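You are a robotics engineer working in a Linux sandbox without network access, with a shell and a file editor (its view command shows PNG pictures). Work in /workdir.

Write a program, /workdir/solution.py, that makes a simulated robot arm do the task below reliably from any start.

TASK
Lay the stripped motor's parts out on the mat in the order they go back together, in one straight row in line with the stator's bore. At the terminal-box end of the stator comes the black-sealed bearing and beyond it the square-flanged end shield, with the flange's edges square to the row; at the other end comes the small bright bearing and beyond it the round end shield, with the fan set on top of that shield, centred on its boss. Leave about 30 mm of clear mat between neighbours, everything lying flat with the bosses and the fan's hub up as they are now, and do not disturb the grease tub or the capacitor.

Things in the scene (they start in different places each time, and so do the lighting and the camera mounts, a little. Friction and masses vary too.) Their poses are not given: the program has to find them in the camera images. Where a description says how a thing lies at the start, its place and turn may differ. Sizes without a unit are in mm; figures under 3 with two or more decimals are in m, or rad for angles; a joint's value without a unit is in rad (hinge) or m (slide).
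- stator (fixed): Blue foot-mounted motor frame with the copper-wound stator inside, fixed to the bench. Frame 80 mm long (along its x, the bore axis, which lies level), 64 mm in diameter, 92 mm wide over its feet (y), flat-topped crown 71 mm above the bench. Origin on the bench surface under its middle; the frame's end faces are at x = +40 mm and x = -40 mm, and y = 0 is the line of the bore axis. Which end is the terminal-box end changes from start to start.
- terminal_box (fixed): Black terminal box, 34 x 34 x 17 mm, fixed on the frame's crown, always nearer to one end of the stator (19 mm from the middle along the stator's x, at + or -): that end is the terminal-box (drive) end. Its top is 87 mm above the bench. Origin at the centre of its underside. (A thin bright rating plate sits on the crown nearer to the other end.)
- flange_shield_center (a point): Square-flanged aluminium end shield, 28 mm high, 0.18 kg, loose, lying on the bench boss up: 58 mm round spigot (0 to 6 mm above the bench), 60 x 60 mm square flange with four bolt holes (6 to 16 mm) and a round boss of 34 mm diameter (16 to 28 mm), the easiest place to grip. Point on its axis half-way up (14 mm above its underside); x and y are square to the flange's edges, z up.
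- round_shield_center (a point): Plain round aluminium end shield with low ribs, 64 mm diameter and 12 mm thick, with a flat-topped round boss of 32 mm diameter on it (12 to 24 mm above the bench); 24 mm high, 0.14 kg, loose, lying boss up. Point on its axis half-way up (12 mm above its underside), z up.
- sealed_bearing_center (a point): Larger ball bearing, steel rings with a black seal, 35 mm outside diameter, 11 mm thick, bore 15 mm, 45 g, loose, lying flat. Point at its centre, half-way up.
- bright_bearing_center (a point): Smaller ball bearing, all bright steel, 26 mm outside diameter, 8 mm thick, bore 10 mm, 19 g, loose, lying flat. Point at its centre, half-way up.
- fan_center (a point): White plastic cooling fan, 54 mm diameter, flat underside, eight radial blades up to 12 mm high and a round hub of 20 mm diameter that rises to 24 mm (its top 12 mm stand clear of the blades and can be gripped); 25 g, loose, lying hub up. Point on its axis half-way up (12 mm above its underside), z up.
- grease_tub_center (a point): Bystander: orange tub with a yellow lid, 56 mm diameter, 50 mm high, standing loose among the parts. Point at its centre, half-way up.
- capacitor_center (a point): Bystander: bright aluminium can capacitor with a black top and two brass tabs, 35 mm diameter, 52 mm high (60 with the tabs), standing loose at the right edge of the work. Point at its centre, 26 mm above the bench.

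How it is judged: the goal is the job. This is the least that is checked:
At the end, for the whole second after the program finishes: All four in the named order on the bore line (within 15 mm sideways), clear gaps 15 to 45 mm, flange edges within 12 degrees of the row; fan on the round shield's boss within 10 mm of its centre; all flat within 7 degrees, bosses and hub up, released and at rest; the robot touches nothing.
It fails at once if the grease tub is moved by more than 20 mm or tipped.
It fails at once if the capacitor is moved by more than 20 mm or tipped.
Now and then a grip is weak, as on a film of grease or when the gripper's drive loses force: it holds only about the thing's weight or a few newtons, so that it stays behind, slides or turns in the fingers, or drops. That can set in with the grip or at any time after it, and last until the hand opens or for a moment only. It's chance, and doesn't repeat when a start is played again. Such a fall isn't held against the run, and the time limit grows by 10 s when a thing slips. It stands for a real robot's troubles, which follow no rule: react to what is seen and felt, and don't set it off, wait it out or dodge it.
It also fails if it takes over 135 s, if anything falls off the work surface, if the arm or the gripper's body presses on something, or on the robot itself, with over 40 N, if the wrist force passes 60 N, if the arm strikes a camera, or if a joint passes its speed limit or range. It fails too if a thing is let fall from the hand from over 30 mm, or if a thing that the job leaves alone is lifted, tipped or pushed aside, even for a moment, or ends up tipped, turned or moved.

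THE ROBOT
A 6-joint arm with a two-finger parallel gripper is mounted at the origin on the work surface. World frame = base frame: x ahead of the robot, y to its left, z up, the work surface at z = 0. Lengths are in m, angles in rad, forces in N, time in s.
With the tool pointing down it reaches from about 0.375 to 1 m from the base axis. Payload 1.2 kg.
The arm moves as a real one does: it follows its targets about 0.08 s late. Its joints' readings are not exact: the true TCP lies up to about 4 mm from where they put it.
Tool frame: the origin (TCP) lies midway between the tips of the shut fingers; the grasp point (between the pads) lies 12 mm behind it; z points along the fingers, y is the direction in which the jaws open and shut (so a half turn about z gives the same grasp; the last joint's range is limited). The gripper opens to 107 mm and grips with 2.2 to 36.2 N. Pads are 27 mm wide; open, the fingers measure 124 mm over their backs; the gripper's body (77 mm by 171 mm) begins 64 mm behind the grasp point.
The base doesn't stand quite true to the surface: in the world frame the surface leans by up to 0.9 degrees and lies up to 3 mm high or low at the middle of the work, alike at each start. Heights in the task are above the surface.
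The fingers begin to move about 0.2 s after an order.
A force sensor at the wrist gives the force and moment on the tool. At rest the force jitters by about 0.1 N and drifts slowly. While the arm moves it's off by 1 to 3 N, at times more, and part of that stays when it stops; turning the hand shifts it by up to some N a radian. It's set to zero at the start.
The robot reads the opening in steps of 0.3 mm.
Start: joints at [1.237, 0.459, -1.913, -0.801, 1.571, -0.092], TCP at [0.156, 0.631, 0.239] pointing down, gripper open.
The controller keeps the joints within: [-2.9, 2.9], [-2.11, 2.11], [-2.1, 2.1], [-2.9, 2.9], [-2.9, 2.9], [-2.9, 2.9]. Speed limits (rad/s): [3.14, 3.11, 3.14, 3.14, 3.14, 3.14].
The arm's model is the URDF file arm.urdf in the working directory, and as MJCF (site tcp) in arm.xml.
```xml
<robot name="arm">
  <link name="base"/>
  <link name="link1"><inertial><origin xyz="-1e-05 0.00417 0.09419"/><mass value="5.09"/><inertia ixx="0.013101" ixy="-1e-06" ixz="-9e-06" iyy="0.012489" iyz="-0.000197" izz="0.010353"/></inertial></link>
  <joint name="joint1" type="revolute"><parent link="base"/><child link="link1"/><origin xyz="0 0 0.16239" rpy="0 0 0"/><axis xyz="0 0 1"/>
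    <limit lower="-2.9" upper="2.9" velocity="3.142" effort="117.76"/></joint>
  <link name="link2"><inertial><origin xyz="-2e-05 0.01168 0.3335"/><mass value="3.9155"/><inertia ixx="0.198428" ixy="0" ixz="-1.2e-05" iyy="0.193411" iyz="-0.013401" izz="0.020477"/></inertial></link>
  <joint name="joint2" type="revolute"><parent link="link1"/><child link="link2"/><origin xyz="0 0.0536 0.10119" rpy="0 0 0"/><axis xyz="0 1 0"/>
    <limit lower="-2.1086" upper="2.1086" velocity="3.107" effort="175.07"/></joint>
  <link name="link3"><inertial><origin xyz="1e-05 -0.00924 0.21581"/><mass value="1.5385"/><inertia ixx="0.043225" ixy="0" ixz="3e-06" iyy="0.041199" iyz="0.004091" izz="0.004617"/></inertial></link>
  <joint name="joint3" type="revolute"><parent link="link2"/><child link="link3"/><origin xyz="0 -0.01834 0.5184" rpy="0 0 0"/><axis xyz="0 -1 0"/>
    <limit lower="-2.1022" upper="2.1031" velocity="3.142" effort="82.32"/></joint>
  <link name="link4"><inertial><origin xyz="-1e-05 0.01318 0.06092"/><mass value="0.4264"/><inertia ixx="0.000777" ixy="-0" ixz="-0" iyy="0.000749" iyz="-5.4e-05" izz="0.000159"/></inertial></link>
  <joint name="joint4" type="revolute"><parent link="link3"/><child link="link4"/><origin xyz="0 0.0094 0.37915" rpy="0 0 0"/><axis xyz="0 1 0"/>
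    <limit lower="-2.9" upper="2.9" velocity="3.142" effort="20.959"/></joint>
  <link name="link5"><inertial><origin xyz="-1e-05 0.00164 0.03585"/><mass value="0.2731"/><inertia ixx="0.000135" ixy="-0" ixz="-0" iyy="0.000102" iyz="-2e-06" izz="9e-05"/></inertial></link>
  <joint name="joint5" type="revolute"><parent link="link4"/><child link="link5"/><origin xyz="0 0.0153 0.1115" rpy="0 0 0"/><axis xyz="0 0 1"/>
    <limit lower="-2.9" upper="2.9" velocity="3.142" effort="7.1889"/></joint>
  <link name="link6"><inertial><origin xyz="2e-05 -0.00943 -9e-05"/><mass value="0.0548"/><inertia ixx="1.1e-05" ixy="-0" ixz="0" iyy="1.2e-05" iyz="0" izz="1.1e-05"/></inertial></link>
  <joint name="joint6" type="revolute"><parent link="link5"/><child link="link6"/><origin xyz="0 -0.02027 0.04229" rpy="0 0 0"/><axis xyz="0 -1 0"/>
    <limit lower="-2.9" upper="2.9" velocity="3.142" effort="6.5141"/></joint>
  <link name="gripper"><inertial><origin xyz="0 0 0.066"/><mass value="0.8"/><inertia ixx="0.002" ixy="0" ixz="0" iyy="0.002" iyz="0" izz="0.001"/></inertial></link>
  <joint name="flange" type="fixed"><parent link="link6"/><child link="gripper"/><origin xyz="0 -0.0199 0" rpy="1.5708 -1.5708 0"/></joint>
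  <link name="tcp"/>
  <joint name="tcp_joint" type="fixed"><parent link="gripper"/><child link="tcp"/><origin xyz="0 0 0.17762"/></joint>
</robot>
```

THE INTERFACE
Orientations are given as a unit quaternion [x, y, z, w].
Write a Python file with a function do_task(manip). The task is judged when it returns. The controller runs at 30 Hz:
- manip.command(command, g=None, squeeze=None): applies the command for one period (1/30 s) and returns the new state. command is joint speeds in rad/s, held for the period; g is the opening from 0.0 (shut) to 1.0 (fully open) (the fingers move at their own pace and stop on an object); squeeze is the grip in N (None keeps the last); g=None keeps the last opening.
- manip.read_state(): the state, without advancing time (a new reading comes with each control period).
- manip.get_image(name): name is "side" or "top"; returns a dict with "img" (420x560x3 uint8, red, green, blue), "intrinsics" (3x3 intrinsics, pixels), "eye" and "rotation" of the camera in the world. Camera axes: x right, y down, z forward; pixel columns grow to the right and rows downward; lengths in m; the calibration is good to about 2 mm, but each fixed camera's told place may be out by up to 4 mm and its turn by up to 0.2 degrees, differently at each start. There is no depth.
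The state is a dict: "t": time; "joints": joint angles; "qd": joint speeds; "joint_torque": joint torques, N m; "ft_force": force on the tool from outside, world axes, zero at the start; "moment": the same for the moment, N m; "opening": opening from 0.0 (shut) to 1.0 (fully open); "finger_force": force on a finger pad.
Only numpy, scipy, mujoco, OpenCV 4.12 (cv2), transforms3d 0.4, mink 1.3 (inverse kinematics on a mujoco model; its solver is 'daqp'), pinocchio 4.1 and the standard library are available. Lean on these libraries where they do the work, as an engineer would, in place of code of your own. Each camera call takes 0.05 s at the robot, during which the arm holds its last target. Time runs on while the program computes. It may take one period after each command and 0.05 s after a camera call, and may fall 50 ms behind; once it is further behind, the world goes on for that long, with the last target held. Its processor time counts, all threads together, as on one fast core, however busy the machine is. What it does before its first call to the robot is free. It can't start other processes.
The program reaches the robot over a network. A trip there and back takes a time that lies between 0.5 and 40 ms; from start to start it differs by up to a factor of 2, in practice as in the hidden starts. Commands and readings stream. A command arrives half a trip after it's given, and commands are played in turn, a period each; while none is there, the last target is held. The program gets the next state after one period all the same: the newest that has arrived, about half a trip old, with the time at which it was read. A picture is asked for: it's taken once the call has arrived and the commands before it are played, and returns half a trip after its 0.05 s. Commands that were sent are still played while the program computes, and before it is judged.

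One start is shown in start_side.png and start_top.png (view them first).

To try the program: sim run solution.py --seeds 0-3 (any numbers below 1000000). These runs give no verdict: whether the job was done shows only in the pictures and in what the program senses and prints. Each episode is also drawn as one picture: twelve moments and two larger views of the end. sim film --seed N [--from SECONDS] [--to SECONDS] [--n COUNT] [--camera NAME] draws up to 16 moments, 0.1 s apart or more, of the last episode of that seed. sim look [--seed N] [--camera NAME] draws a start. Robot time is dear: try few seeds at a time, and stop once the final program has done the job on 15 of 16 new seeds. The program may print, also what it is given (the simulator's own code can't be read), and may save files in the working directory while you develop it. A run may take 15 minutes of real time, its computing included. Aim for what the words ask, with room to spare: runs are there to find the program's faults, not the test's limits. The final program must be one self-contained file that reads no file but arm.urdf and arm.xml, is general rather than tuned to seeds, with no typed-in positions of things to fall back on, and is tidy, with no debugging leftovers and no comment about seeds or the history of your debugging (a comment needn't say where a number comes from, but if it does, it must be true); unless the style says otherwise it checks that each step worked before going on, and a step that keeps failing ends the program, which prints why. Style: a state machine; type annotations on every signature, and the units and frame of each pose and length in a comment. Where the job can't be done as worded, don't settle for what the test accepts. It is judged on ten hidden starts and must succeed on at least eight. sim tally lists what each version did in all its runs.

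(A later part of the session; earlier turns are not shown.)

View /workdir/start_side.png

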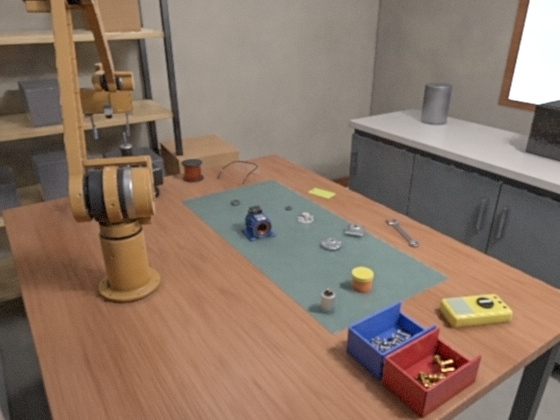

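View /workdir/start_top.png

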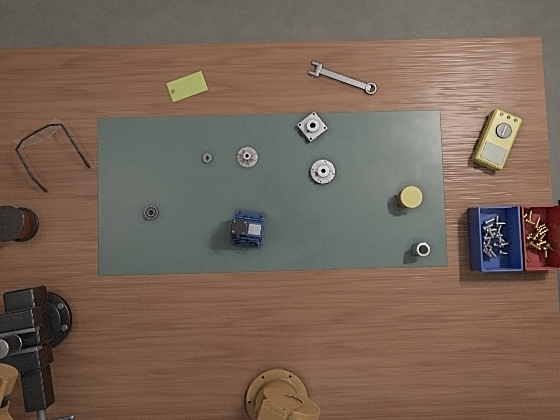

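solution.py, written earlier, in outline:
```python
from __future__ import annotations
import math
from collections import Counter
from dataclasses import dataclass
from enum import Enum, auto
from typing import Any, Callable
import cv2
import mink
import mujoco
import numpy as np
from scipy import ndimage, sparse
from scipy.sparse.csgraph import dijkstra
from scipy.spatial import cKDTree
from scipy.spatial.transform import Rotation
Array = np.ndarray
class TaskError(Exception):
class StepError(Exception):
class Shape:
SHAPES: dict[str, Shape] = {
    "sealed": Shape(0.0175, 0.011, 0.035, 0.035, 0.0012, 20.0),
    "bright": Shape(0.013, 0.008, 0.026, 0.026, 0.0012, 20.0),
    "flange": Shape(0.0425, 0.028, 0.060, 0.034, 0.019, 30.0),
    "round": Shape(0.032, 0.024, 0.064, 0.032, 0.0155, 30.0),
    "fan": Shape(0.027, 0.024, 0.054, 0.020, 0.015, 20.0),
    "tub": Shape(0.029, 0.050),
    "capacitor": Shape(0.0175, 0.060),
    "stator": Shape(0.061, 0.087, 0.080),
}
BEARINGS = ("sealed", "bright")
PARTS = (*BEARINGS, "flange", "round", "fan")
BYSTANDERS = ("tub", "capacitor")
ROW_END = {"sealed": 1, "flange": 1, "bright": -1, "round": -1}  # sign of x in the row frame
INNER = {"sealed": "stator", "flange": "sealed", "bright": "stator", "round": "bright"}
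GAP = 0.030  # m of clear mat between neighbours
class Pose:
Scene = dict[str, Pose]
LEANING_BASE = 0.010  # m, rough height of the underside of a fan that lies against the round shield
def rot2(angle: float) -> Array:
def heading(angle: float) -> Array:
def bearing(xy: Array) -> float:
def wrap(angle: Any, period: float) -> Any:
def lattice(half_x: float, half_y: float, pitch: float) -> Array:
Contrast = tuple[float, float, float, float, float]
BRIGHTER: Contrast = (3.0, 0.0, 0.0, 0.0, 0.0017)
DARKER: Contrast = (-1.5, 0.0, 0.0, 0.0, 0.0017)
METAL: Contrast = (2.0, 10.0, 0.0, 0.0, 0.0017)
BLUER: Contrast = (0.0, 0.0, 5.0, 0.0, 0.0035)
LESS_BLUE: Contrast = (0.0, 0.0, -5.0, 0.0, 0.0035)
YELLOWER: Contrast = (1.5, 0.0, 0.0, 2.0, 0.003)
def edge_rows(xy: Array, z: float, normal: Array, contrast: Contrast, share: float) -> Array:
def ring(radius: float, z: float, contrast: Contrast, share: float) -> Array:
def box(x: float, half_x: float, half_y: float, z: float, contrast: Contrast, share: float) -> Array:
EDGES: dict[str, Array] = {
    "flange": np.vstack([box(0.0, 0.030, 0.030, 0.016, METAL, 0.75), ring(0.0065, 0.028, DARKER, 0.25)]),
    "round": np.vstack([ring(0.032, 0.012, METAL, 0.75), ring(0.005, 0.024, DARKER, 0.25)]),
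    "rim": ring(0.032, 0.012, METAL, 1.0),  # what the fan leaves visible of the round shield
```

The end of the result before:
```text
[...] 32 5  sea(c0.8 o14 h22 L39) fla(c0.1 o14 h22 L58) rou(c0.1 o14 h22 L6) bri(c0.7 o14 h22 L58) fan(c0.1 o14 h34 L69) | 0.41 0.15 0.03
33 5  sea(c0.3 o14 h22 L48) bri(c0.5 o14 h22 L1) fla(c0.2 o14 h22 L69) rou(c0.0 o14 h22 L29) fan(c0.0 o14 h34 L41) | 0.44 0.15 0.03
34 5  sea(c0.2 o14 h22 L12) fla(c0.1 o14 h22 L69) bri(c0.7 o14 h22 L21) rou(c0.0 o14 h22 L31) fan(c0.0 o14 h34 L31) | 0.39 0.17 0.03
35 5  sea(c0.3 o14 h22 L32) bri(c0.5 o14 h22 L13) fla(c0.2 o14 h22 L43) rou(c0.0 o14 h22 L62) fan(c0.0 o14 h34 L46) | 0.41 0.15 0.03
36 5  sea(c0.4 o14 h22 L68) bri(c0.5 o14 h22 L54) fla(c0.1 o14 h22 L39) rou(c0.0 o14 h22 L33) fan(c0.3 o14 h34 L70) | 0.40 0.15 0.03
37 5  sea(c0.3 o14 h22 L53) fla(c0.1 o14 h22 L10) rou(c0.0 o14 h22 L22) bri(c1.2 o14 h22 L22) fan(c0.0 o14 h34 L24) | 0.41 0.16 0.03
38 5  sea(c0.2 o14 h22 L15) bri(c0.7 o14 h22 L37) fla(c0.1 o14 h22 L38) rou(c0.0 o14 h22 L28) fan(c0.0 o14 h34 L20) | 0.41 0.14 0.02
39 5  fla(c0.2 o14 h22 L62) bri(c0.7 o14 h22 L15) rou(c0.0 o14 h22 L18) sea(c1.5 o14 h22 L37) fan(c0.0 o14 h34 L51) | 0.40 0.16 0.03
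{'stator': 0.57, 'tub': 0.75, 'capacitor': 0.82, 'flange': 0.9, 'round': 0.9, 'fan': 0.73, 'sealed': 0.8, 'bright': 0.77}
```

```bash
cd /workdir; cat > dev/t3.py <<'E'
import sys,glob,pickle,time; sys.path.insert(0,'.')
from solution import *
np.set_printoptions(precision=3,suppress=True,linewidth=200)
D=pickle.load(open(sorted(glob.glob('data/c_*.pkl'))[21],'rb'))
v=View(D['top'][:3],None); s=find_parts(v,find_fixtures(v)); P=Planner(s,v.mat,.007)
for n in s: print(n,P.in_row(n))
g=P.goal('sealed'); print(g, P.room('sealed',g,P.obstacles('sealed')))
y=Arm.free_yaws(s['sealed'].xy); print(hand_clearance(P.obstacles('sealed'),s['sealed'].xy,.001,.05,y)); print(hand_clearance(P.obstacles('sealed'),g.xy,.001,.05,y))
cv2.imwrite('pics/g.png',cv2.resize(D['top'][0]['img'][90:300,60:500,::-1],None,fx=3,fy=3))
E
python dev/t3.py
cat > dev/hook.py <<'E'

# ---- dev logging
import pickle as _pk, time as _tm
_Job=Job
class _M:
    def __init__(s,m): s.m=m; s.log=[]; s.shots=[]; s.tag=''
    def command(s,*a):
        st=s.m.command(*a); s.log.append((s.tag,st)); return st
    def read_state(s): return s.m.read_state()
    def get_image(s,n):
        d=s.m.get_image(n); s.shots.append(d); return d
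def do_task(manip):
    m=_M(manip); job=Job(m); ev=[]
    for n in 'survey choose approach grasp carry set_down recover withdraw inspect'.split():
        def w(f=getattr(job,n),n=n):
            m.tag=n; r=f()
            if n=='grasp': ev.append('w %.1f f %.1f'%(job.arm.opening*1e3,job.arm.state['finger_force']))
            if n=='inspect':
                p=job.scene[job.move.name]; print('         err',np.round((p.xy-job.move.goal.xy)*1e3,1),'base',p.base,'shift',np.round(job.shift.at(p.xy)*1e3,1),' '.join(ev)); ev.clear()
            return r
        setattr(job,n,w)
    ls=job.learn_surface
    def l2(xy,z,noise): ev.append('| z %.1f exp %.1f+-%.1f |'%(z*1e3,job.level(xy,0)*1e3,job.surface.doubt(xy)*1e3)); ls(xy,z,noise)
    job.learn_surface=l2
    try: job.run()
    except TaskError as e: print('stopped:',e)
    finally:
        fn='/workdir/data/r_%d.pkl'%(_tm.time_ns()//1000%10**10); print(fn, np.round(job.surface.mean*1e3,1))
        _pk.dump(dict(log=m.log,shots=m.shots,side=manip.get_image('side')),open(fn,'wb'))
E
cat solution.py dev/hook.py > dev/logged.py; time sim run dev/logged.py --seeds 0-1
```

View /workdir/pics/g.png

```text
stator [0. 0.]
tub [ 0.106 -0.048]
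capacitor [-0.481  0.117]
flange [-0.382 -0.074]
round [-0.126  0.043]
fan [-0.344  0.08 ]
sealed [-0.184 -0.118]
bright [0.137 0.053]
Pose(xy=array([0.607, 0.172]), yaw=1.4148802469500696, base=0.0) 0.010965147460819877
[0.02  0.02  0.02  0.02  0.02  0.02  0.02  0.02  0.02  0.02  0.02  0.017 0.014 0.014 0.014 0.017 0.02  0.02  0.02  0.02  0.02  0.02  0.02  0.02  0.02  0.02  0.016 0.014 0.013 0.015 0.018 0.02  0.02
 0.02  0.02  0.02  0.02  0.02  0.02 ]
[0. 0. 0. 0. 0. 0. 0. 0. 0. 0. 0. 0. 0. 0. 0. 0. 0. 0. 0. 0. 0. 0. 0. 0. 0. 0. 0. 0. 0. 0. 0. 0. 0. 0. 0. 0. 0. 0. 0.]
seed 0: ran (50.13 s, 0.35 s of it while the program computed)
  peaks (forces smoothed over 0.04 s; joint_speed as a share of its limit): {'wrist_N': 10.99, 'joint_speed': 0.7}
  printed:
       2.5 s  moving 'bright' from [0.57  0.342] to [0.63  0.168]
             err [ 4.5 -1.1] base 0.0 shift [ 4.2 -0.4] | z 3.3 exp 0.0+-5.2 | w 25.2 f 20.0 | z 3.6 exp 2.1+-1.6 |
      11.1 s  moving 'round' from [ 0.497 -0.262] to [0.644 0.241]
             err [ 2.  -1.8] base 0.0 shift [ 4.5 -1.3] | z 6.4 exp 1.7+-3.5 | w 31.1 f 30.0 | z 3.1 exp 3.3+-0.7 |
      22.6 s  moving 'sealed' from [0.53  0.179] to [ 0.599 -0.   ]
             err [0.3 0.7] base 0.0 shift [ 3.4 -0.9] | z 3.8 exp 3.9+-0.7 | w 34.5 f 20.0 | z 4.5 exp 4.4+-0.6 |
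      32.0 s  moving 'fan' from [ 0.542 -0.086] to [0.646 0.239]
             err [ 0. -0.] base 0.024 shift [ 4.6 -1.1] w 19.2 f 20.0 | z 3.2 exp 3.3+-0.5 |
      40.7 s  moving 'flange' from [ 0.687 -0.048] to [ 0.585 -0.076]
             err [ 0.4 -0.7] base 0.0 shift [ 2.9 -1. ] w 33.1 f 30.0 | z 3.9 exp 4.9+-0.4 |
      48.6 s  'sealed': gap 29.3 mm, +0.2 mm off the bore line
      48.6 s  'flange': gap 30.9 mm, +0.6 mm off the bore line
      48.6 s  'bright': gap 29.8 mm, +4.6 mm off the bore line
      48.6 s  'round': gap 28.3 mm, +2.1 mm off the bore line
      48.6 s  done: flange +0.3 degrees to the row, fan 0.5 mm from the boss's centre
    /workdir/data/r_4012613393.pkl [ 4.4 -4.1 -4.8  4.6]
seed 1: ran (50.79 s, 0.26 s of it while the program computed)
  peaks (forces smoothed over 0.04 s; joint_speed as a share of its limit): {'wrist_N': 10.29, 'joint_speed': 0.7}
  printed:
       2.5 s  moving 'sealed' from [0.643 0.014] to [0.533 0.018]
             err [-2.7  0.1] base 0.0 shift [-2.6 -0.4] | z 4.9 exp 0.0+-3.3 | w 34.5 f 20.0 | z 4.1 exp 4.1+-1.3 |
      10.9 s  moving 'bright' from [ 0.479 -0.444] to [0.502 0.186]
             err [ 0.7 -0.6] base 0.0 shift [-2.2 -0.4] | z 8.0 exp 3.5+-5.9 | w 25.2 f 20.0 | z 3.3 exp 2.7+-1.4 |
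      22.2 s  moving 'round' from [0.642 0.306] to [0.489 0.259]
             err [-1.1  4.3] base 0.0 shift [-2.9  3.8] | z 3.5 exp 3.0+-1.3 | w 31.1 f 30.0 | z 2.7 exp 2.9+-0.7 |
      31.3 s  moving 'fan' from [ 0.576 -0.122] to [0.488 0.263]
             err [1.6 0.3] base 0.024 shift [-2.4  4.2] w 19.2 f 20.0 | z 2.8 exp 2.8+-0.5 |
      40.3 s  moving 'flange' from [0.464 0.388] to [ 0.548 -0.057]
             err [0.9 0.5] base 0.0 shift [-3.3  4.4] w 33.1 f 30.0 | z 4.0 exp 4.9+-0.4 |
      49.3 s  'sealed': gap 29.4 mm, -2.7 mm off the bore line
      49.3 s  'flange': gap 29.6 mm, +0.9 mm off the bore line
      49.3 s  'bright': gap 29.0 mm, +0.5 mm off the bore line
      49.3 s  'round': gap 34.7 mm, -0.3 mm off the bore line
      49.3 s  done: flange -0.8 degrees to the row, fan 1.6 mm from the boss's centre
    /workdir/data/r_4012486334.pkl [ 4.2  5.6 -6.1  6.1]
seed 0 drawn, picture: /workdir/pics/film_44_0.png
seed 1 drawn, picture: /workdir/pics/film_44_1.png
2 run

real	0m23.375s
user	0m0.015s
sys	0m0.015s
```

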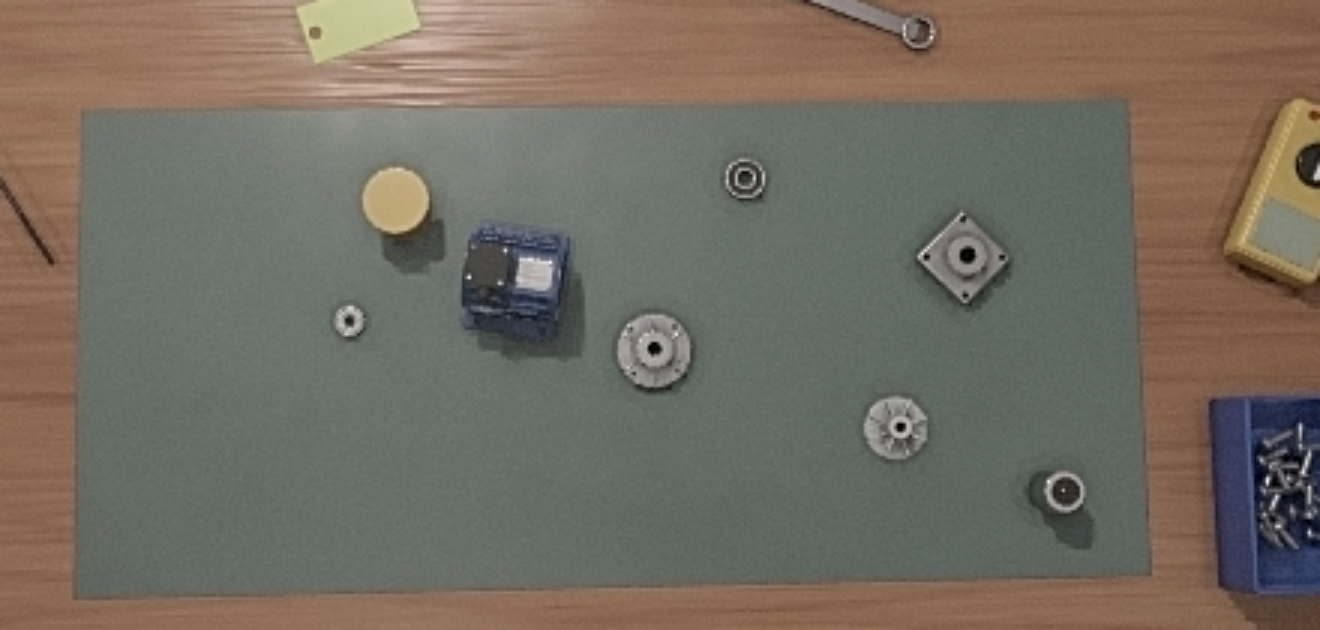

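View /workdir/pics/film_44_0.png

View /workdir/pics/film_44_1.png

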